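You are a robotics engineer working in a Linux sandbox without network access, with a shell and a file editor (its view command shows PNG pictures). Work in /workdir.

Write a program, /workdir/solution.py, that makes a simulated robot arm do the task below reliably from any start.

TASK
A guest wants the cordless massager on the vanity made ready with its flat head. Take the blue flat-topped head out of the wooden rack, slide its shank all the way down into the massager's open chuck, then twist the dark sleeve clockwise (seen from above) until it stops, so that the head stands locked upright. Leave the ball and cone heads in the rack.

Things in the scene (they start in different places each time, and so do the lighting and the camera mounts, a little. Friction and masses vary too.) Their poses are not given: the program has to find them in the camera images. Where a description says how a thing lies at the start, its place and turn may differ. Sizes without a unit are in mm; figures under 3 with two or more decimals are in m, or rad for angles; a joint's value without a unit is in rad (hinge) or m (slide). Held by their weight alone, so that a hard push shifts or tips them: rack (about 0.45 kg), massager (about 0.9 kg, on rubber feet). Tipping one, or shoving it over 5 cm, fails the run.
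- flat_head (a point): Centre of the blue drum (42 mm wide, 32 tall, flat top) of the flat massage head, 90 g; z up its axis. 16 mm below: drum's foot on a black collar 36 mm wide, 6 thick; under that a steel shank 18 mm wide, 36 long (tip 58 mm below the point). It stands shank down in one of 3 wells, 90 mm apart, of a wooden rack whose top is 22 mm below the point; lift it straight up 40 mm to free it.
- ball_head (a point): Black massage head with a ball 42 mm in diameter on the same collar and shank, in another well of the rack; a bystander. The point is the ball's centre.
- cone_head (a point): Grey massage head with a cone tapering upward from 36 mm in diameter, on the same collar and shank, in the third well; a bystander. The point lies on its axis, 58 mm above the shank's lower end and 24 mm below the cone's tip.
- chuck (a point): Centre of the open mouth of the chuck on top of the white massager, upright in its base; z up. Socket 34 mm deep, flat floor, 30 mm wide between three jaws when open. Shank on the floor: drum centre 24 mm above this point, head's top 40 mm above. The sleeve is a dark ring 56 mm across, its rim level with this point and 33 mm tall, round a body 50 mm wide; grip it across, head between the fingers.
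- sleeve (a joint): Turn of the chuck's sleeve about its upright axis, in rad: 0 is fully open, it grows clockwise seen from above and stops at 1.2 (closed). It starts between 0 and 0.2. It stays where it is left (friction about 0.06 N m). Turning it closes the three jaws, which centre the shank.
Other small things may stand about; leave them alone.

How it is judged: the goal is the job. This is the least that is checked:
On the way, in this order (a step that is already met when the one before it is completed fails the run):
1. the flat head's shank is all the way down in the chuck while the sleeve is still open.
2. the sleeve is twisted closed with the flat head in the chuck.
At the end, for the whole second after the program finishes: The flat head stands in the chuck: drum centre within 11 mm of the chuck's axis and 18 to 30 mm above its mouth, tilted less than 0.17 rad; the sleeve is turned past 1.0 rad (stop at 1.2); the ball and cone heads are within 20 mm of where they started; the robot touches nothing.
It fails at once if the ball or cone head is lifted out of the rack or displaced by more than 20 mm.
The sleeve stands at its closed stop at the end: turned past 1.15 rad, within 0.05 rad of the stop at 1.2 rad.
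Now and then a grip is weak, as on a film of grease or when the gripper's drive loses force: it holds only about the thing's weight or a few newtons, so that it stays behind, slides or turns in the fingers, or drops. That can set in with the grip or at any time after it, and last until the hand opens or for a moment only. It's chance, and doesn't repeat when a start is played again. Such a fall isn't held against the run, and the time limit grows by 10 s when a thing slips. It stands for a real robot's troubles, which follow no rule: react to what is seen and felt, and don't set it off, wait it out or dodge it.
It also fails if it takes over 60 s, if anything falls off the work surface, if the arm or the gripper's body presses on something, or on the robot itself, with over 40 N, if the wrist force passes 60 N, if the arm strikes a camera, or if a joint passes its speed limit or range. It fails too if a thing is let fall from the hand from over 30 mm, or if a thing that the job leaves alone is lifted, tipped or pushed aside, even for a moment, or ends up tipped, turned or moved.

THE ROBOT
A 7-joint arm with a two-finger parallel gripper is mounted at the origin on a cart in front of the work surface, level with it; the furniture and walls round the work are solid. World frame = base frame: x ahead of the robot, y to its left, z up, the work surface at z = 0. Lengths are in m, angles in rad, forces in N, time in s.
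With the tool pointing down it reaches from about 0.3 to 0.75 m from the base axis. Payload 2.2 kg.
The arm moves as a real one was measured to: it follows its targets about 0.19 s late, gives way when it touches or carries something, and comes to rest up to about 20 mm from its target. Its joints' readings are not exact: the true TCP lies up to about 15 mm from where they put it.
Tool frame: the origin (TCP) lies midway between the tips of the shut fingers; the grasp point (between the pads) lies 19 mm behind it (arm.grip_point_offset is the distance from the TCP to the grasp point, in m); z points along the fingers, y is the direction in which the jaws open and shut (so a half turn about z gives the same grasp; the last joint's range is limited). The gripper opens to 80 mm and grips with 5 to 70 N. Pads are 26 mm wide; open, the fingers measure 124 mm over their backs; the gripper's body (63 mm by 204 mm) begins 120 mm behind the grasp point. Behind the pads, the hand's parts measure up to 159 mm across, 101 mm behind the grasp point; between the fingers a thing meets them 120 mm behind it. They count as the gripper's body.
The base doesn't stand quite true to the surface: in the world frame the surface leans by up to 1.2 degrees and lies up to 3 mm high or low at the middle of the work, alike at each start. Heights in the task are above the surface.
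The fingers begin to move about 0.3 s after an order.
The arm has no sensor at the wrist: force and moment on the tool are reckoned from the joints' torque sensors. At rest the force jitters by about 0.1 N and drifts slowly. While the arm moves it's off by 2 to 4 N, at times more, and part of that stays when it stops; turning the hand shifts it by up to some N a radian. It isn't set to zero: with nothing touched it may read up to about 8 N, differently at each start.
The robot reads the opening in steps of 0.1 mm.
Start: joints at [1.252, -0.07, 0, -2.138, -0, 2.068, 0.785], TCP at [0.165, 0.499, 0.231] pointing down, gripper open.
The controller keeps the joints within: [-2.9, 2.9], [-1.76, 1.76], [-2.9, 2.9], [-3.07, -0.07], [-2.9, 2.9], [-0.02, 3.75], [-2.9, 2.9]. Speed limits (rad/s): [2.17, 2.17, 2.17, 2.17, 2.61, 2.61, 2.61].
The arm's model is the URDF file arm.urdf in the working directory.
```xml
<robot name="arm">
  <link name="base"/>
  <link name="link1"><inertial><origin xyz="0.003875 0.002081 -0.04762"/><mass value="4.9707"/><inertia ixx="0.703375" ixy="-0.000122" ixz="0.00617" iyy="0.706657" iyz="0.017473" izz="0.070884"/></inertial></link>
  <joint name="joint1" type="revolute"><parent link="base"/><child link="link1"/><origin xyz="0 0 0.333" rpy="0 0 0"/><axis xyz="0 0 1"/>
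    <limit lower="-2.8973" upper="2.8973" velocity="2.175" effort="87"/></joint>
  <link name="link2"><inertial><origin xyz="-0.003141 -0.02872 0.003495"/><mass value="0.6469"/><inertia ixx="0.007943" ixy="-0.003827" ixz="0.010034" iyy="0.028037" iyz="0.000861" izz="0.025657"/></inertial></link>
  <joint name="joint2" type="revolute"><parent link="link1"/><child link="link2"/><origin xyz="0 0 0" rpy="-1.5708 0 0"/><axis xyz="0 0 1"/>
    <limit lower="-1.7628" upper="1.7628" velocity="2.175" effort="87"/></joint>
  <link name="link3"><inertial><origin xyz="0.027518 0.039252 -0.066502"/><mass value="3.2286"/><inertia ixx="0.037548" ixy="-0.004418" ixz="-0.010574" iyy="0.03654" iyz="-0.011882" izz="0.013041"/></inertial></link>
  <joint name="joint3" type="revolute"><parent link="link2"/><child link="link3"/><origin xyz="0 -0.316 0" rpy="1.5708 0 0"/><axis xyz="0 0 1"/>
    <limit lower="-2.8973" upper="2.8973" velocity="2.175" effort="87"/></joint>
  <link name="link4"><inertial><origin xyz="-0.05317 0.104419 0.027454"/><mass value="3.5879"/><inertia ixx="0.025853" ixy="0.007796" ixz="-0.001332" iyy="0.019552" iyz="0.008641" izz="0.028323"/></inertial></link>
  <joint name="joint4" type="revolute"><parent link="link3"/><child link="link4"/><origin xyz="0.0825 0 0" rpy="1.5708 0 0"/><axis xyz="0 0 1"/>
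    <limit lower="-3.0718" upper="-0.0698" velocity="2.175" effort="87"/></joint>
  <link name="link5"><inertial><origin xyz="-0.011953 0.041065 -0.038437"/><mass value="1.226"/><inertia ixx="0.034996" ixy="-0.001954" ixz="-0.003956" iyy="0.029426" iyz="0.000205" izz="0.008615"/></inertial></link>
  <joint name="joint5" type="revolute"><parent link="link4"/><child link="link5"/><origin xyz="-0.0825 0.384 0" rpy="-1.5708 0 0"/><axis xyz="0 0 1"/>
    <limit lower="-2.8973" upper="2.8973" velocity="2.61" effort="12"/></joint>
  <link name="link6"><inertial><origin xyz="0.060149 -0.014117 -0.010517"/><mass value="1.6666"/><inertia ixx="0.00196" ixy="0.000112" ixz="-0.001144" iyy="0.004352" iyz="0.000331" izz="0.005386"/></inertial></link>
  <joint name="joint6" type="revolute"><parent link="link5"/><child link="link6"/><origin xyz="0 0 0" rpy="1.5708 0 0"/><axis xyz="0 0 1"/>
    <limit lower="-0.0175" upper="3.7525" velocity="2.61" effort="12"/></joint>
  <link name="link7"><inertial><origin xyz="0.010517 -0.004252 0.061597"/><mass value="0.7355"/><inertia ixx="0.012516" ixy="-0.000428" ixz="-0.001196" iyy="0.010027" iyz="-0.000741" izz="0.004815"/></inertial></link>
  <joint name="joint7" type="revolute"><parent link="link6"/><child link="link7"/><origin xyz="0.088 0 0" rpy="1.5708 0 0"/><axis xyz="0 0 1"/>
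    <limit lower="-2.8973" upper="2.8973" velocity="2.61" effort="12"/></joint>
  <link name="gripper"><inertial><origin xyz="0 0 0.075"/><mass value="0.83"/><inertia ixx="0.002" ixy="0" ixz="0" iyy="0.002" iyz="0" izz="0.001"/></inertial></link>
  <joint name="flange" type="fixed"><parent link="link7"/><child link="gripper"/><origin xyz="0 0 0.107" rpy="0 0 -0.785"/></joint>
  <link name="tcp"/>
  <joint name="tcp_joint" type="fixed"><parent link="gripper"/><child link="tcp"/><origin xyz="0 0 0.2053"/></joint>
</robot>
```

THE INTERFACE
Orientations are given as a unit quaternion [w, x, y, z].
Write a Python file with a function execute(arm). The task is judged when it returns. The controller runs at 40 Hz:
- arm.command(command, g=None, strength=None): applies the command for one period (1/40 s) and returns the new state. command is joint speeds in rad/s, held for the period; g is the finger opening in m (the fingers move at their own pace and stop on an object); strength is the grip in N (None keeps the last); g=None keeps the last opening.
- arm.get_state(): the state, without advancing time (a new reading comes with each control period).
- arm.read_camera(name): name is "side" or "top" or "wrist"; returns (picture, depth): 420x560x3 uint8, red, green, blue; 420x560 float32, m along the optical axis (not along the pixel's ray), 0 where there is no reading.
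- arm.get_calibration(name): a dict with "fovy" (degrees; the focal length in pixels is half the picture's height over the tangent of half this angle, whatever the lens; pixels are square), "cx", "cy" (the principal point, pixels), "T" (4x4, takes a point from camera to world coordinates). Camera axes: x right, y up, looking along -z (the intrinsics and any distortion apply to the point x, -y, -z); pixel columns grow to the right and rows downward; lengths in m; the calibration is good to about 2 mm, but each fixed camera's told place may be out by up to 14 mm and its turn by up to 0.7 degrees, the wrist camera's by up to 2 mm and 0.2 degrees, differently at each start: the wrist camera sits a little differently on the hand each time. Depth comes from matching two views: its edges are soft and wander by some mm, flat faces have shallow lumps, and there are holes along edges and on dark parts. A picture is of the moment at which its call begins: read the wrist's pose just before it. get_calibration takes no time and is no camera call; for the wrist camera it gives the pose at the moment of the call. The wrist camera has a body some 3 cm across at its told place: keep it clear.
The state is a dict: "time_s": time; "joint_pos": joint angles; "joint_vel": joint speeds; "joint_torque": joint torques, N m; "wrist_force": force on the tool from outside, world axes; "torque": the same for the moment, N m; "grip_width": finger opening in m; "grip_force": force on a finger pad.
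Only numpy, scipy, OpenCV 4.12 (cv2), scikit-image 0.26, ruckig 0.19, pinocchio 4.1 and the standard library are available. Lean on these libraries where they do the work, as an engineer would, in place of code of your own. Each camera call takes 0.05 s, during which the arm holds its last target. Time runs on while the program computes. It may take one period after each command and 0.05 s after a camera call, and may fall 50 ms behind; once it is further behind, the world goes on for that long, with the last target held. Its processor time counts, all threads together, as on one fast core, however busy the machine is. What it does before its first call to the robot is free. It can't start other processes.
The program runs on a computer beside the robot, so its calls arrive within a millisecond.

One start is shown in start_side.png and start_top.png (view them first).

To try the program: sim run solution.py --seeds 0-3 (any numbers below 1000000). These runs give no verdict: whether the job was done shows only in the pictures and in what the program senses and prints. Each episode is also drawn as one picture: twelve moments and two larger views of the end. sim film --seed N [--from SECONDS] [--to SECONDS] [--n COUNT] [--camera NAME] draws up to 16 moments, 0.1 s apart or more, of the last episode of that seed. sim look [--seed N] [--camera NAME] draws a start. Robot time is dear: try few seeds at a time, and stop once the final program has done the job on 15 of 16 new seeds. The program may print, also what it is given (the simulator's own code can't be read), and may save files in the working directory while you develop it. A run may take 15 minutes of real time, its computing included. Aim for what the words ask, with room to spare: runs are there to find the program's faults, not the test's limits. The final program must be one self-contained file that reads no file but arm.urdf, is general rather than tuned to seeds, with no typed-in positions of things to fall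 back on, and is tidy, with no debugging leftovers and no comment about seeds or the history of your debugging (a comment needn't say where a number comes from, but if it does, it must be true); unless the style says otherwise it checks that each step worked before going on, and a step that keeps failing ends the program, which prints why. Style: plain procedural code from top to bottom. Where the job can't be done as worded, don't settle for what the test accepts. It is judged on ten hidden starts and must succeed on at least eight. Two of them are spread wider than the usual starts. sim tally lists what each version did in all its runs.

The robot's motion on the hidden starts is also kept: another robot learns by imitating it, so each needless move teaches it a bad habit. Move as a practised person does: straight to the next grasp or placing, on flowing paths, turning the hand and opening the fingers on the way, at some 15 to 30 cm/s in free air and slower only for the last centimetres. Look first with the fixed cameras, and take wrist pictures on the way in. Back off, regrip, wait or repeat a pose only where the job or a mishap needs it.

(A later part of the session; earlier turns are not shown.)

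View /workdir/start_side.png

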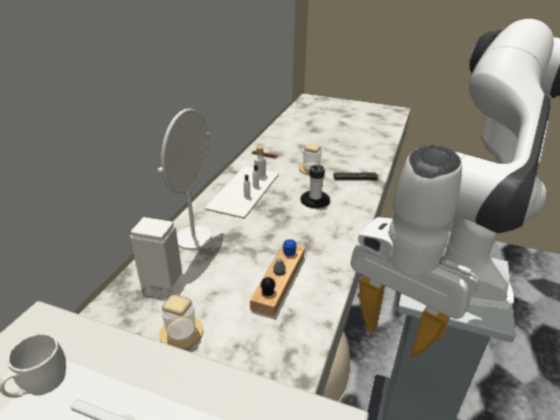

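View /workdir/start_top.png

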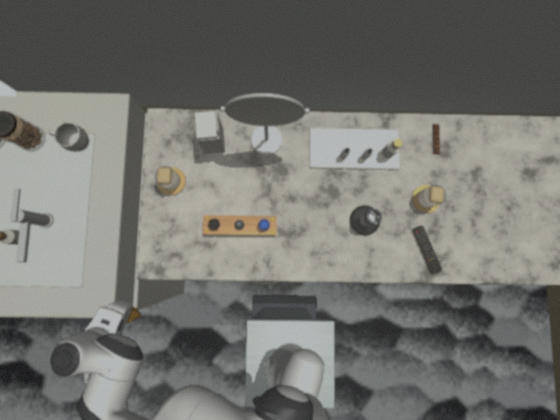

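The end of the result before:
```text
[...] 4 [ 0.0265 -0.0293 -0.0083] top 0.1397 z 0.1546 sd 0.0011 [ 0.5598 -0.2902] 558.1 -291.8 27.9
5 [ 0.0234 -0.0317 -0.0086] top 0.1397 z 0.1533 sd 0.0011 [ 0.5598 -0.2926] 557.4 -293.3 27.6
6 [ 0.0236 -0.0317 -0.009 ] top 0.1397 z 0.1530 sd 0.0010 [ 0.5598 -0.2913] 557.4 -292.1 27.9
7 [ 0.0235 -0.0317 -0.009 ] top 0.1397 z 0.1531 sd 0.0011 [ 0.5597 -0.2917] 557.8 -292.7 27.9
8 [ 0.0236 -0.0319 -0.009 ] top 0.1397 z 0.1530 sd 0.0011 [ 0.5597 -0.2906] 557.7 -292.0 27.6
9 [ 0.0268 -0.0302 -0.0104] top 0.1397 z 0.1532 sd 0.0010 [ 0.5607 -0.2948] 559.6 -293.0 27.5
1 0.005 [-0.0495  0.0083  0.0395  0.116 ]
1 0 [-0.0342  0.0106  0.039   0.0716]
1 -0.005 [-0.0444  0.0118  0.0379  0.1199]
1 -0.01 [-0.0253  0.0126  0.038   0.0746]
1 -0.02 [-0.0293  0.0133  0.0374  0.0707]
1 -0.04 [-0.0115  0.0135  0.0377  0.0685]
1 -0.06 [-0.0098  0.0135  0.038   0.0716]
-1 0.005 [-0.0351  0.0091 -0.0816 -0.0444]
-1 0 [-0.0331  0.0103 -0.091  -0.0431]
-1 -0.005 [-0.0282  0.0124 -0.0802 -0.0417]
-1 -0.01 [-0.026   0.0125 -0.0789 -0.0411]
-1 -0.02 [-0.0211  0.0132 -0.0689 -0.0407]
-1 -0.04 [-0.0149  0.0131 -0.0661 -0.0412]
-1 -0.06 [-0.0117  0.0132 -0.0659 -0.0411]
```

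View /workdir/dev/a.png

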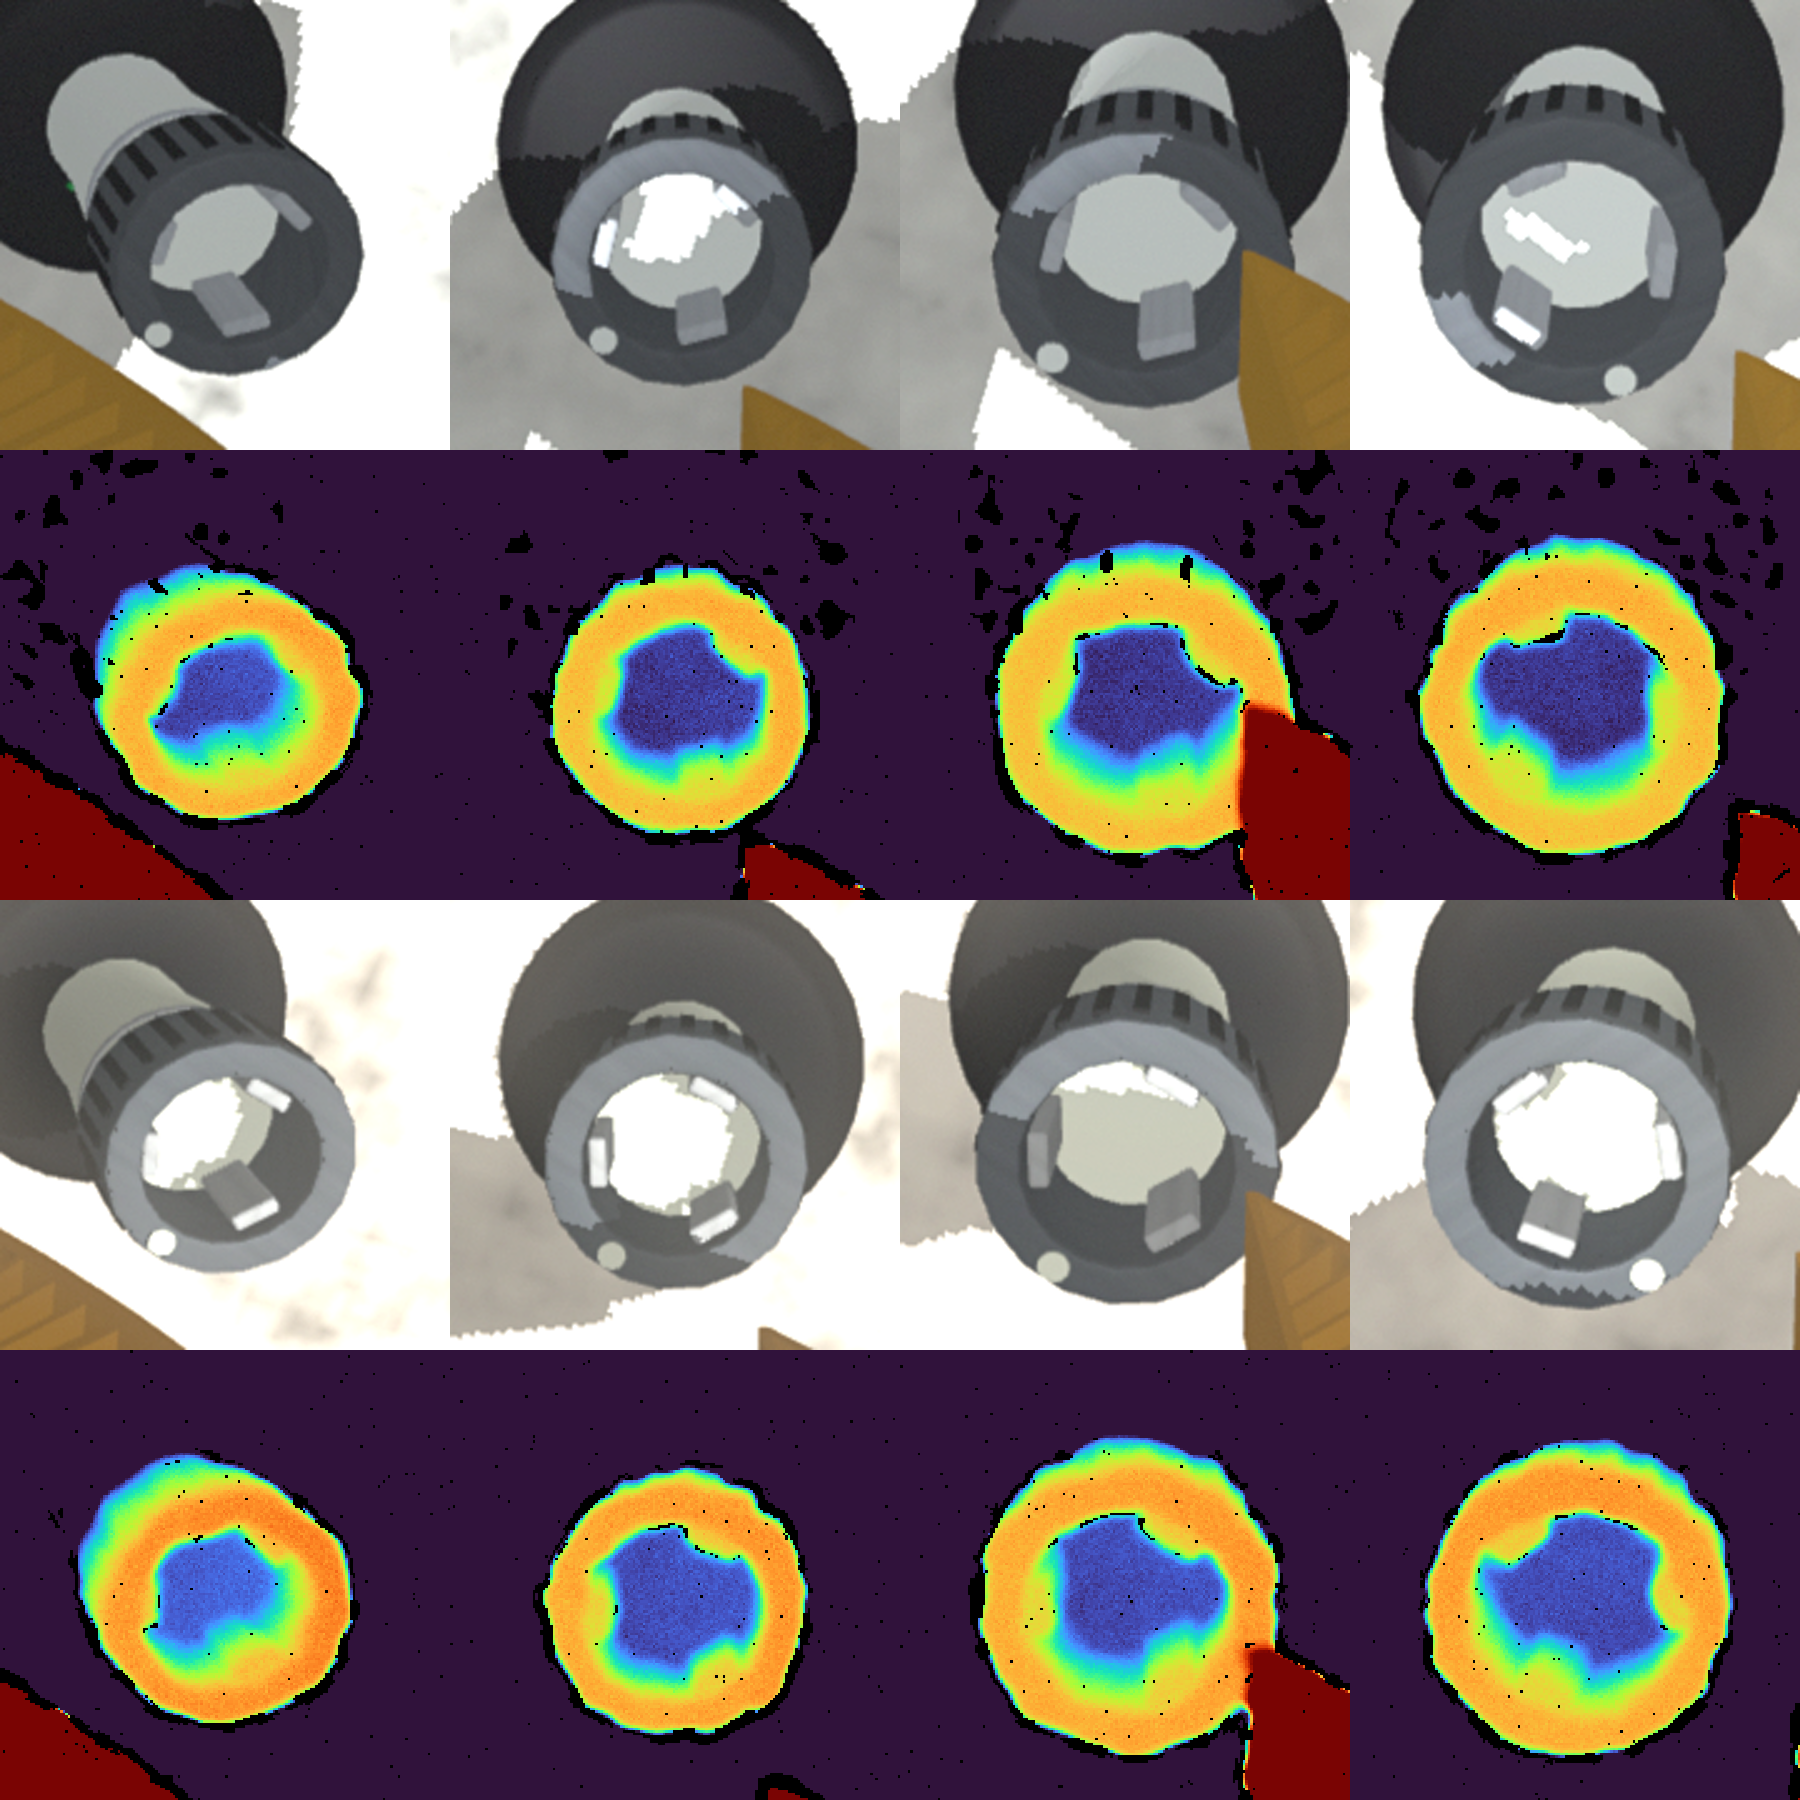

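```bash
cd /workdir; cat > dev/v.py <<'E'
from u import *
from ex import fk,down,pin,model,data
log,pics,head,ch=pickle.load(open('dev/ex_138.pkl','rb'))
q=np.array([l[0]['joint_pos'] for l in log]);v=np.array([l[0]['joint_vel'] for l in log]);r=np.array([l[1] for l in log])
tau=np.array([l[0]['joint_torque']-pin.computeGeneralizedGravity(model,data,l[0]['joint_pos']) for l in log])
a=np.gradient(v,axis=0)*40
for j in range(7):
  for d in range(4):
    e=np.roll(r[:,j],d)-q[:,j]; k=(abs(v[:,j])>.02)&(np.arange(len(e))>5)
    if k.sum()<10: continue
    A=np.c_[v[:,j],np.sign(v[:,j]),a[:,j],np.ones(len(e))]; w=np.linalg.lstsq(A[k],e[k],rcond=None)[0]
    B=np.c_[e,v[:,j],np.ones(len(e))][5:]; w2=np.linalg.lstsq(B,tau[5:,j],rcond=None)[0]
    print(j,d,w,'%.4f'%(A[k]@w-e[k]).std(),w2,'%.3f'%(B@w2-tau[5:,j]).std())
for l in log[-105:-30:2]: print(np.round([l[0]['joint_pos'][6],l[0]['joint_vel'][6],l[0]['joint_torque'][6],l[0]['torque'][2]],3))
E
python3 dev/v.py
```

```text
0 0 [ 0.1706  0.0123  0.0164 -0.0123] 0.0034 [58.7987 -9.7834  1.0428] 0.821
0 1 [ 0.1485  0.012   0.0126 -0.012 ] 0.0029 [67.3268 -9.8379  1.1613] 0.823
0 2 [ 0.1258  0.0117  0.0092 -0.0117] 0.0028 [73.6353 -9.1472  1.2465] 0.835
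0 3 [ 0.1025  0.0115  0.0063 -0.0115] 0.0029 [75.855  -7.6438  1.272 ] 0.858
1 0 [ 0.1874  0.0219  0.0268 -0.01  ] 0.0102 [39.5073 -5.7646 -2.9744] 0.622
1 1 [ 0.1774  0.0203  0.0225 -0.01  ] 0.0098 [42.4959 -5.8747 -2.9684] 0.632
1 2 [ 0.1656  0.0188  0.0184 -0.0099] 0.0095 [44.7149 -5.6314 -2.9636] 0.652
1 3 [ 0.1519  0.0174  0.0144 -0.0098] 0.0094 [45.7319 -4.974  -2.9605] 0.680
2 0 [ 0.1173 -0.0063  0.0184  0.0063] 0.0042 [31.5324 49.182   0.931 ] 0.923
2 1 [ 0.1173 -0.0063  0.0184  0.0063] 0.0042 [31.5324 49.182   0.931 ] 0.923
2 2 [ 0.1173 -0.0063  0.0184  0.0063] 0.0042 [31.5324 49.182   0.931 ] 0.923
2 3 [ 0.1173 -0.0063  0.0184  0.0063] 0.0042 [31.5324 49.182   0.931 ] 0.923
3 0 [ 0.2081  0.024   0.0212 -0.0107] 0.0090 [34.3121 -6.8253  0.1873] 0.756
3 1 [ 0.1929  0.0231  0.0164 -0.0104] 0.0087 [37.5396 -7.1495  0.1787] 0.742
3 2 [ 0.1757  0.0224  0.0118 -0.0101] 0.0087 [40.0769 -7.0935  0.1721] 0.732
3 3 [ 0.1566  0.0218  0.0074 -0.0098] 0.0087 [41.6533 -6.6213  0.1682] 0.727
5 0 [ 0.14    0.0274  0.0153 -0.0164] 0.0076 [15.9876 -0.7223 -0.8286] 0.346
5 1 [ 0.1256  0.0262  0.0123 -0.0157] 0.0075 [17.669  -0.7937 -0.8299] 0.340
5 2 [ 0.1091  0.0253  0.0094 -0.0151] 0.0074 [19.1304 -0.7325 -0.831 ] 0.335
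5 3 [ 0.0908  0.0244  0.0067 -0.0145] 0.0074 [20.2497 -0.5259 -0.8319] 0.331
6 0 [0.1876 0.0213 0.0137 0.0033] 0.0046 [18.6192 -3.4059 -0.28  ] 0.208
6 1 [0.1651 0.0208 0.0096 0.0029] 0.0043 [21.3061 -3.4913 -0.2778] 0.163
6 2 [0.1418 0.0205 0.006  0.0025] 0.0042 [23.2653 -3.3151 -0.2759] 0.123
6 3 [0.1178 0.0203 0.0028 0.0023] 0.0042 [24.2867 -2.8972 -0.2745] 0.100
[ 0.1    0.002 -0.319 -0.261]
[ 0.1    0.    -0.327 -0.25 ]
[ 0.1    0.    -0.34  -0.259]
[ 0.1   -0.001 -0.353 -0.253]
[ 0.1    0.    -0.355 -0.259]
[ 0.1   -0.001 -0.332 -0.256]
[ 0.1   -0.001 -0.193 -0.257]
[ 0.1   -0.     0.061 -0.248]
[ 0.1    0.034  0.36  -0.244]
[ 0.105  0.176  0.412 -0.226]
[ 0.118  0.326  0.401 -0.223]
[ 0.138  0.477  0.356 -0.254]
[ 0.165  0.629  0.285 -0.252]
[ 0.201  0.779  0.323 -0.279]
[ 0.243  0.918  0.236 -0.296]
[ 0.292  1.05   0.261 -0.288]
[ 0.348  1.165  0.254 -0.28 ]
[ 0.408  1.262  0.237 -0.277]
[ 0.474  1.344  0.224 -0.3  ]
[ 0.542  1.398  0.187 -0.296]
[ 0.613  1.433  0.155 -0.316]
[ 0.685  1.439  0.17  -0.302]
[ 0.756  1.423  0.154 -0.312]
[ 0.827  1.379  0.141 -0.307]
[ 0.894  1.315  0.12  -0.323]
[ 0.958  1.23   0.123 -0.334]
[ 1.016  1.121  0.072 -0.346]
[ 1.07   1.     0.062 -0.36 ]
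[ 1.116  0.868  0.023 -0.372]
[ 1.156  0.728 -0.003 -0.399]
[ 1.189  0.588  0.009 -0.409]
[ 1.215  0.45   0.03  -0.422]
[ 1.234  0.326  0.019 -0.425]
[ 1.248  0.221  0.039 -0.435]
[ 1.257  0.14   0.079 -0.424]
[ 1.262  0.088  0.104 -0.428]
[ 1.266  0.056  0.071 -0.426]
[ 1.268  0.036  0.107 -0.413]
```

```bash
cd /workdir; cat > solution.py <<'E'
"""Fit the blue flat head into the massager's chuck and twist the sleeve shut."""
import cv2
import numpy as np
import pinocchio as pin
import ruckig
from scipy import ndimage

DT = 1 / 40
UP = np.array([0.0, 0.0, 1.0])

# The things, in m and rad.
DRUM_RADIUS = 0.021
DRUM_HALF = 0.016
SHANK_TIP = 0.058          # below the drum's centre
SEATED = 0.024             # drum's centre above the chuck's mouth
SLEEVE_RADIUS = 0.028
SLEEVE_BORE = 0.020
LEAST_TWIST, MOST_TWIST = 1.0, 1.2

# The hand.
HEAD_BITE = 0.013          # finger tips past the drum's centre
SLEEVE_BITE = 0.028        # finger tips below the sleeve's rim
HEAD_OPENING, SLEEVE_OPENING = 0.066, 0.078
GRIP = 40.0
TRIES = 4

# The arm's response: a dead time, then a first-order lag.
DEAD_PERIODS, LAG = 3, 0.11
TRIM_RATE = 3.5

MODEL = pin.buildModelFromUrdf("arm.urdf")
DATA = MODEL.createData()
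TCP = MODEL.getFrameId("tcp")


# ---------------------------------------------------------------- kinematics

def unit(v):
    return v / np.linalg.norm(v)


def across(v, axis):
    """The part of v that is square to the unit vector axis."""
    return v - np.multiply.outer(v @ axis, axis)


def swing(a, b):
    """The shortest rotation that takes direction a to direction b."""
    return pin.Quaternion.FromTwoVectors(a, b).matrix()


def hand_down(yaw):
    """The hand pointing down, with its camera's side towards yaw."""
    c, s = np.cos(yaw), np.sin(yaw)
    return np.array([[c, s, 0.0], [s, -c, 0.0], [0.0, 0.0, -1.0]])


def pack(position, rotation):
    """A pose as x, y, z, the lean about x and y, and the yaw."""
    lean = swing(-UP, rotation[:, 2])
    level = lean.T @ rotation
    return np.r_[position, pin.log3(lean)[:2], np.arctan2(level[1, 0], level[0, 0])]


def unpack(pose):
    return pose[:3], pin.exp3(np.r_[pose[3:5], 0.0]) @ hand_down(pose[5])


def forward(q):
    pin.framesForwardKinematics(MODEL, DATA, q)
    return DATA.oMf[TCP].translation.copy(), DATA.oMf[TCP].rotation.copy()


def pose_error(q, position, rotation):
    p, r = forward(q)
    return np.r_[position - p, pin.log3(rotation @ r.T)]


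def joint_step(q, twist, elbow=0.0):
    """The joint change that moves the TCP by twist and joint 3 by elbow."""
    jac = pin.computeFrameJacobian(MODEL, DATA, q, TCP, pin.LOCAL_WORLD_ALIGNED)
    jac = np.vstack([jac, 0.1 * np.eye(7)[2]])
    return np.linalg.solve(jac.T @ jac + 1e-4 * np.eye(7), jac.T @ np.r_[twist, 0.1 * elbow])


def inverse(q, position, rotation, rounds=3):
    for _ in range(rounds):
        step = joint_step(q, pose_error(q, position, rotation), -q[2])
        q = np.clip(q + np.clip(step, -0.3, 0.3),
                    MODEL.lowerPositionLimit + 0.1, MODEL.upperPositionLimit - 0.1)
    return q


def hand(arm):
    return forward(arm.get_state()["joint_pos"])


# -------------------------------------------------------------------- motion
# The path is a sum of straight strokes; strokes that overlap in time blend.

def start_motion(arm):
    state = arm.get_state()
    q = state["joint_pos"].copy()
    return {"goal": pack(*forward(q)), "strokes": [], "q": q, "target": q, "expected": q,
            "sent": [q] * DEAD_PERIODS, "trim": np.zeros(6), "free": True,
            "time": state["time_s"], "opening": HEAD_OPENING}


def add_stroke(motion, change, speed=0.28, turn_speed=1.2):
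    """Start a smooth stroke that shifts the goal pose by change."""
    length = max(np.linalg.norm(change[:3]), 1e-4)
    angle = max(np.linalg.norm(change[3:]), 1e-3)
    request = ruckig.InputParameter(1)
    request.current_position, request.target_position = [1.0], [0.0]
    request.max_velocity = [min(speed / length, turn_speed / angle)]
    request.max_acceleration = [min(0.9 / length, 4.0 / angle)]
    request.max_jerk = [min(6.0 / length, 25.0 / angle)]
    profile = ruckig.Trajectory(1)
    ruckig.Ruckig(1).calculate(request, profile)
    motion["strokes"].append((profile, change, 0.0))
    motion["goal"] = motion["goal"] + change


def aim(motion, position, rotation, speed=0.28):
    add_stroke(motion, pack(position, rotation) - motion["goal"], speed)


def shift(motion, offset, speed=0.28):
    add_stroke(motion, np.r_[offset, 0.0, 0.0, 0.0], speed)


def path_pose(motion):
    return motion["goal"] - sum(profile.at_time(t)[0][0] * change
                                for profile, change, t in motion["strokes"])


def time_left(motion):
    return max((profile.duration - t for profile, _, t in motion["strokes"]), default=0.0)


def halt(arm, motion):
    """After a touch, drop the rest of the path and stay where the hand is."""
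    motion["goal"] = pack(*hand(arm))
    motion["strokes"] = []
    motion["q"] = inverse(motion["q"], *unpack(motion["goal"]))


def step(arm, motion):
    """Follow the path for one period, trimming away the arm's sag and sticking in free air."""
    motion["strokes"] = [(profile, change, t + DT) for profile, change, t in motion["strokes"]
                         if t + DT < profile.duration]
    q = inverse(motion["q"], *unpack(path_pose(motion)))
    ahead = q + (q - motion["q"]) * 0.6 * LAG / DT
    speeds = (ahead + joint_step(q, motion["trim"]) - motion["target"]) / DT
    speeds /= max(1.0, np.max(np.abs(speeds) / (0.75 * MODEL.velocityLimit)))
    state = arm.command(speeds, g=motion["opening"], strength=GRIP)

    held_periods = round((state["time_s"] - motion["time"]) / DT) - 1
    for sent in [motion["sent"][-1]] * held_periods + [ahead]:
        motion["sent"].append(sent)
        gap = motion["sent"].pop(0) - motion["expected"]
        motion["expected"] = motion["expected"] + gap * DT / (LAG + DT)
    if motion["free"]:
        error = pose_error(state["joint_pos"], *forward(motion["expected"]))
        most = np.repeat([0.025, 0.08], 3)
        error = np.clip(error, -most / 5, most / 5)
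        motion["trim"] = np.clip(motion["trim"] + TRIM_RATE * DT * error, -most, most)
    motion.update(q=q, target=motion["target"] + speeds * DT, time=state["time_s"])
    return state


def follow(arm, motion, until=0.0):
    """Follow the path until only so many seconds of it are left."""
    while time_left(motion) > until:
        step(arm, motion)


def close_in(arm, motion, distance, patience=0.8):
    """Follow the path until the hand is within distance of the goal; False if it doesn't get there."""
    while np.linalg.norm(hand(arm)[0] - motion["goal"][:3]) > distance:
        step(arm, motion)
        if not motion["strokes"]:
            patience -= DT
            if patience < 0:
                return False
    return True


def grip(arm, motion, width):
    """Shut the fingers; True if they hold something of about that width firmly."""
    motion["opening"] = 0.0
    widths = []
    for _ in range(60):
        state = step(arm, motion)
        widths.append(state["grip_width"])
        motion["free"] = state["grip_width"] > width + 0.006
        if state["grip_force"] > 0.6 * GRIP and len(widths) > 2 and np.ptp(widths[-3:]) < 0.0005:
            return abs(widths[-1] - width) < 0.007
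    return False


def release(arm, motion, opening):
    motion["opening"] = opening
    for _ in range(60):
        if step(arm, motion)["grip_width"] > opening - 0.012:
            motion["free"] = True
            return
    raise RuntimeError("the fingers don't open")


# -------------------------------------------------------------------- vision

def look(arm, name):
    """A picture with its world points, and the hand's pose at that moment."""
    calibration = arm.get_calibration(name)
    position, rotation = hand(arm)
    picture, depth = arm.read_camera(name)
    focal = depth.shape[0] / 2 / np.tan(np.radians(calibration["fovy"]) / 2)
    lens = np.array([[focal, 0, calibration["cx"]], [0, focal, calibration["cy"]], [0, 0, 1]])
    camera = np.asarray(calibration["T"])
    to_pixel = lens @ np.diag([1, -1, -1]) @ camera[:3, :3].T
    rows, columns = np.indices(depth.shape, dtype=np.float32)
    points = cv2.transform(cv2.merge([columns * depth, rows * depth, depth]),
                           np.c_[np.linalg.inv(to_pixel), camera[:3, 3]])
    points[depth <= 0] = np.nan
    red, green, blue = cv2.split(picture.astype(np.float32))
    return {"points": points, "eye": camera[:3, 3], "to_pixel": to_pixel,
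            "brightness": np.maximum(red, np.maximum(green, blue)),
            "blue": blue - np.maximum(red, green) > 0.22 * (blue + 10),
            "position": position, "rotation": rotation}


def sample(view, image, points):
    """The image's values where a grid of world points appears in it."""
    pixels = ((points - view["eye"]) @ view["to_pixel"].T).astype(np.float32)
    return cv2.remap(image.astype(np.float32), pixels[..., :2] / pixels[..., 2:], None,
                     cv2.INTER_NEAREST, borderValue=np.nan)


def fit_surface(view):
    """The work surface as (normal, offset), and every pixel's height above it."""
    points = view["points"][::5, ::5].reshape(-1, 3).astype(float)
    points = points[(np.abs(points[:, 2]) < 0.04) & (points[:, 0] > 0.3)]
    if len(points) < 200:
        raise RuntimeError("the work surface is not in view")
    design = np.c_[points[:, :2], np.ones(len(points))]
    misfit = points[:, 2] - np.median(points[:, 2])
    for band in (0.02, 0.01, 0.006, 0.004):
        near = np.abs(misfit) < band
        plane = np.linalg.lstsq(design[near], points[near, 2], rcond=None)[0]
        misfit = points[:, 2] - design @ plane
    normal = unit(np.r_[-plane[:2], 1.0])
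    return normal, view["points"] @ normal.astype(np.float32) - plane[2] * normal[2]


def blobs(mask, least):
    """The pixel indices of each connected patch of at least so many pixels."""
    labels = ndimage.label(mask)[0]
    patches = ndimage.value_indices(labels, ignore_value=0).values()
    return [patch for patch in patches if len(patch[0]) >= least]


def in_reach(points):
    return (points[..., 0] > 0.25) & (np.hypot(points[..., 0], points[..., 1]) < 0.88)


def spot_head(view):
    """Roughly where the drum's centre is: the biggest blue patch of its size on the surface."""
    height = fit_surface(view)[1]
    mask = view["blue"] & in_reach(view["points"]) & (height > 0.005) & (height < 0.2)
    for patch in sorted(blobs(mask, 15), key=lambda patch: -len(patch[0])):
        points = view["points"][patch].astype(float)
        middle = np.median(points, axis=0)
        if np.median(np.linalg.norm(points - middle, axis=1)) < 1.4 * DRUM_RADIUS:
            return middle + 0.012 * unit(middle - view["eye"])
    return None


def spot_chuck(view):
    """Roughly where the chuck is: the top of a slim post on a wide dark base."""
    normal, height = fit_surface(view)
    marble = np.median(view["brightness"][np.abs(height) < 0.01])
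    angles = np.linspace(0, 2 * np.pi, 36, endpoint=False)
    circle = np.c_[np.cos(angles), np.sin(angles), np.zeros(36)]
    base = np.multiply.outer([0.035, 0.045], circle)
    found = []
    for patch in blobs((height > 0.095) & (height < 0.2) & in_reach(view["points"]), 25):
        points = view["points"][patch].astype(float)
        top = np.percentile(height[patch], 90)
        foot = np.median(points - np.outer(height[patch], normal), axis=0)
        if np.ptp(points[:, :2], axis=0).max() < 4 * SLEEVE_RADIUS:
            shade = np.percentile(sample(view, view["brightness"], foot + base), 60) / marble
            if shade < 0.65:
                found.append((shade, foot + top * normal))
    return min(found, key=lambda item: item[0])[1] if found else None


def measure_head(view, guess, reach):
    """The drum's centre and axis, from the blue disc inside the black ring on its top."""
    for patch in blobs(view["blue"], 300):
        points = view["points"][patch].astype(float)
        middle = np.nanmedian(points, axis=0)
        core = points[np.linalg.norm(points - middle, axis=1) < 0.011]
        if len(core) < 100 or np.linalg.norm(middle - guess) > reach + DRUM_HALF:
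            continue
        axis = np.linalg.eigh(np.cov(core.T))[1][:, 0]
        axis *= np.sign(axis @ (view["eye"] - middle))
        rays = np.c_[patch[1], patch[0], np.ones(len(points))] @ np.linalg.inv(view["to_pixel"]).T
        disc = view["eye"] + rays * ((core.mean(0) - view["eye"]) @ axis / (rays @ axis))[:, None]
        radii = 2 * np.sqrt(np.linalg.eigvalsh(np.cov(disc.T))[1:])
        if radii[0] > 0.012 and radii[1] < 0.017:
            return disc.mean(0) - DRUM_HALF * axis, axis
    return None


def measure_chuck(view, guess, normal, drum):
    """The centre of the chuck's mouth, from whatever part of the sleeve's rim is in view."""
    offsets = view["points"][::2, ::2].reshape(-1, 3) - guess
    offsets = offsets[(np.abs(offsets @ normal) < 0.035) & (np.hypot(*offsets[:, :2].T) < 0.07)]
    below_hand = (offsets + guess - view["position"]) @ normal < -0.007
    below_head = (offsets + guess - drum) @ normal < 0.004 - SEATED
    levels = offsets[below_hand & below_head] @ normal
    if len(levels) < 60:
        return None
    level = np.median(levels[levels > np.percentile(levels, 90) - 0.003])

    cell = 0.0005
    axes = swing(UP, normal)[:, :2].T * cell
    grid = guess + level * normal + np.moveaxis(np.mgrid[-160:161, -160:161], 0, -1) @ axes
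    rise = sample(view, view["points"] @ normal.astype(np.float32) - guess @ normal - level, grid)
    evidence = (np.abs(rise) < 0.004).astype(np.float32) - (rise < -0.004)
    radius = np.hypot(*np.mgrid[-70:71, -70:71]) * cell
    ring = (radius > SLEEVE_BORE) & (radius <= SLEEVE_RADIUS)
    pattern = ring.astype(np.float32) - ((radius > SLEEVE_RADIUS) & (radius < SLEEVE_RADIUS + 0.006))
    score = cv2.matchTemplate(evidence, pattern, cv2.TM_CCORR) / np.abs(pattern).sum()
    i, j = np.unravel_index(np.argmax(score), score.shape)
    return grid[i + 70, j + 70] if score[i, j] > 0.2 else None


# ------------------------------------------------------------------- the job

def facing_out(point, normal):
    """The hand square to the surface over point, with the wrist at mid range."""
    return swing(UP, normal) @ hand_down(np.arctan2(point[1], point[0]))


def take_head(arm, motion, drum, normal):
    rotation = facing_out(drum, normal)
    aim(motion, drum + 0.085 * normal, rotation)
    close_in(arm, motion, 0.09)
    view = look(arm, "wrist")
    normal = fit_surface(view)[0]
    drum = measure_head(view, drum, 0.06)[0]
    rotation = facing_out(drum, normal)
    aim(motion, drum + 0.085 * normal, rotation)
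    shift(motion, -0.055 * normal, 0.15)
    close_in(arm, motion, 0.025)
    drum = measure_head(look(arm, "wrist"), drum, 0.03)[0]
    aim(motion, drum + 0.03 * normal, rotation)
    shift(motion, -(0.03 + HEAD_BITE) * normal, 0.08)
    follow(arm, motion, 0.15)
    print("grip", grip(arm, motion, 2 * DRUM_RADIUS))
    return drum, normal


def execute(arm):
    view = look(arm, "top")
    normal = fit_surface(view)[0]
    drum, chuck = spot_head(view), spot_chuck(view)
    motion = start_motion(arm)
    drum, normal = take_head(arm, motion, drum, normal)

    hover = chuck + 0.105 * normal
    start = hand(arm)[0]
    shift(motion, (hover - start) @ normal * normal)
    motion["free"] = True
    while (hand(arm)[0] - start) @ normal < 0.03:
        step(arm, motion)
    aim(motion, hover, facing_out(chuck, normal))
    for distance, gap in ((0.09, 0.025), (0.015, 0.012)):
        close_in(arm, motion, distance)
        view = look(arm, "wrist")
        normal = fit_surface(view)[0]
        drum, axis = measure_head(view, view["position"], 0.04)
        held = view["rotation"].T @ (drum - view["position"])
        print("held", held, view["rotation"].T @ axis)
        chuck = measure_chuck(view, chuck, normal, drum)
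        rotation = facing_out(chuck, normal)
        aim(motion, chuck + (SHANK_TIP + gap) * normal - rotation @ held, rotation, 0.1)
    shift(motion, (SEATED - SHANK_TIP - 0.012 - 0.002) * normal, 0.05)
    follow(arm, motion, 0.2)
    motion["free"] = False
    close_in(arm, motion, 0.003, 0.3)
    release(arm, motion, SLEEVE_OPENING)
    view = look(arm, "wrist")
    drum, axis = measure_head(view, view["position"], 0.04)
    chuck = measure_chuck(view, chuck, normal, drum)
    print("seat", swing(normal, UP) @ (drum - chuck))
    aim(motion, chuck - SLEEVE_BITE * normal - rotation[:, 1] * held[1], rotation, 0.1)
    follow(arm, motion, 0.15)
    print("grip", grip(arm, motion, 2 * SLEEVE_RADIUS))
    add_stroke(motion, np.r_[np.zeros(5), -0.65], turn_speed=0.9)
    add_stroke(motion, np.r_[np.zeros(5), -0.65], turn_speed=0.25)
    follow(arm, motion)
    release(arm, motion, SLEEVE_OPENING)
    shift(motion, 0.1 * normal)
    close_in(arm, motion, 0.005)
E
cat > dev/wrap.py <<'E'

import pickle as _pk, time as _tm, traceback as _tb, types as _ty
np.set_printoptions(precision=4,suppress=True,linewidth=170)
_exec=execute
def execute(arm):
    log=[];pics=[];calls=[]
    def command(c,g=None,strength=None):
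        if 'HOOK' in globals(): g,strength=HOOK(arm,g,strength)
        s=arm.command(c,g=g,strength=strength); log.append((s,np.array(c),g,M[0]['goal'].copy(),M[0]['trim'].copy(),M[0]['expected'].copy())); return s
    def read(n):
        c=arm.get_calibration(n); s=arm.get_state(); p,z=arm.read_camera(n); pics.append((n,c,p,z,s)); return p,z
    A=_ty.SimpleNamespace(command=command,read_camera=read,get_state=arm.get_state,get_calibration=arm.get_calibration,grip_point_offset=arm.grip_point_offset)
    M=[]; G=globals(); orig={}
    def tr(n):
        f=orig[n]=G[n]
        def w(*a,**k):
            t=_tm.process_time(); r=f(*a,**k)
            if n=='start_motion': M.append(r)
            else: print('%.2f %s'%(arm.get_state()['time_s'],n),str(r).replace('array','').replace('\n','')[:170])
            if n=='measure_chuck' and r is not None: calls.append((len(pics)-1,r,a[2]))
            return r
        G[n]=w
    for n in 'start_motion spot_head spot_chuck measure_head measure_chuck grip measure_fallen insert_head twist_sleeve take_head take_standing take_fallen carry_head lower_head is_seated'.split():
        if n in G: tr(n)
    try:
        _exec(A); print('END %.2f'%arm.get_state()['time_s'])
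        if AUDIT:
            m=M[0]; m['free']=True; p,R=hand(A); aim(m,p+[0,0,.0],hand_down(1.6)); close_in(A,m,0,.3); read('wrist')
    except Exception: print(_tb.format_exc())
    G.update(orig)
    tag='%05d'%(pics[0][1]['T'][:3,3].sum()*1e7%1e5); print('LOG',tag)
    _pk.dump((log,pics,calls),open('/workdir/dev/log_%s.pkl'%tag,'wb'))
E
cat > dev/run.sh <<'E'
cd /workdir; (cat solution.py; echo "AUDIT=${AUDIT:-0}"; cat dev/wrap.py $2) > dev/t.py; sim run dev/t.py --seeds $1
E
cat > dev/show.py <<'E'
import sys; sys.path.insert(0,'/workdir')
from u import *
from solution import *
log,pics,calls=pickle.load(open('dev/log_%s.pkl'%sys.argv[1],'rb')); a,b,n=map(float,sys.argv[2:5])
for s,c,g,goal,trim,ex in [l for l in log if a<=l[0]['time_s']<=b][::int(n)]:
    P=pack(*forward(s['joint_pos'])); f=lambda v,k=1:' '.join('%6.1f'%(x*k) for x in v)
    print('%5.2f'%s['time_s'],f(P-goal,1e3),'|',f(pose_error(s['joint_pos'],*forward(ex))[:3],1e3),'|',f(s['wrist_force']),'| %.2f %.2f v7 %.2f w %.1f F %.1f'%(s['torque'][2],s['joint_torque'][6],s['joint_vel'][6],s['grip_width']*1e3,s['grip_force']))
E
bash dev/run.sh 0-1
```

```text
seed 0: ran (14.65 s)
  peaks (forces smoothed over 0.04 s; joint_speed as a share of its limit): {'wrist_N': 5.23, 'joint_speed': 0.44}
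  printed:
    0.05 spot_head [0.5633 0.1391 0.0701]
    0.05 spot_chuck [ 0.5016 -0.222   0.1386]
    2.08 measure_head (([0.5673, 0.1362, 0.0717]), ([-0.0529,  0.0025,  0.9986]))
    2.62 measure_head (([0.5663, 0.1345, 0.0705]), ([-0.0182,  0.0349,  0.9992]))
    3.92 grip True
    grip True
    3.92 take_head (([0.5663, 0.1345, 0.0705]), ([-0.0339,  0.0126,  0.9993]))
    5.83 measure_head (([ 0.5093, -0.1369,  0.2579]), ([-0.0075,  0.0056,  1.    ]))
    held [ 0.0027  0.0002 -0.0153] [ 0.0046  0.002  -1.    ]
    5.83 measure_chuck [ 0.5037 -0.2297  0.1522]
    6.35 measure_head (([ 0.4957, -0.2232,  0.2459]), ([-0.0428,  0.0066,  0.9991]))
    held [ 0.0027  0.     -0.0153] [ 0.0018  0.0107 -0.9999]
    6.35 measure_chuck [ 0.5033 -0.2312  0.1516]
    8.18 measure_head (([ 0.5032, -0.2303,  0.1761]), ([-0.0205,  0.019 ,  0.9996]))
    8.18 measure_chuck [ 0.5038 -0.2302  0.1513]
    seat [ 0.0001 -0.0007  0.0248]
    9.30 grip True
    grip True
    END 13.35
    LOG 00679
seed 1: ran (14.97 s)
  peaks (forces smoothed over 0.04 s; joint_speed as a share of its limit): {'wrist_N': 3.5, 'joint_speed': 0.44}
  printed:
    0.05 spot_head [0.6188 0.1706 0.0502]
    0.05 spot_chuck [ 0.5453 -0.2702  0.1231]
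    2.17 measure_head (([0.6372, 0.1482, 0.0734]), ([-0.0248,  0.017 ,  0.9995]))
    2.67 measure_head (([0.6372, 0.147 , 0.072 ]), ([-0.0281,  0.0169,  0.9995]))
    3.98 grip True
    grip True
    3.98 take_head (([0.6372, 0.147 , 0.072 ]), ([-0.0356,  0.015 ,  0.9993]))
    6.08 measure_head (([ 0.5558, -0.1788,  0.2459]), ([-0.0212,  0.004 ,  0.9998]))
    held [-0.0015 -0.0019 -0.0163] [ 0.0121  0.0085 -0.9999]
    6.08 measure_chuck [ 0.5594 -0.2914  0.1546]
    6.65 measure_head (([ 0.5471, -0.2804,  0.24  ]), ([-0.0408,  0.0162,  0.999 ]))
    held [-0.0014 -0.0018 -0.0163] [ 0.006   0.0022 -1.    ]
    6.65 measure_chuck [ 0.5589 -0.2934  0.1537]
    8.47 measure_head (([ 0.5579, -0.2939,  0.1779]), ([-0.0362,  0.0316,  0.9988]))
    8.47 measure_chuck [ 0.559  -0.2929  0.1526]
    seat [-0.0004 -0.0017  0.0253]
    9.60 grip True
    grip True
    END 13.68
    LOG 14192
seed 0 drawn, picture: /workdir/pics/film_12_0.png
seed 1 drawn, picture: /workdir/pics/film_12_1.png
2 run
```

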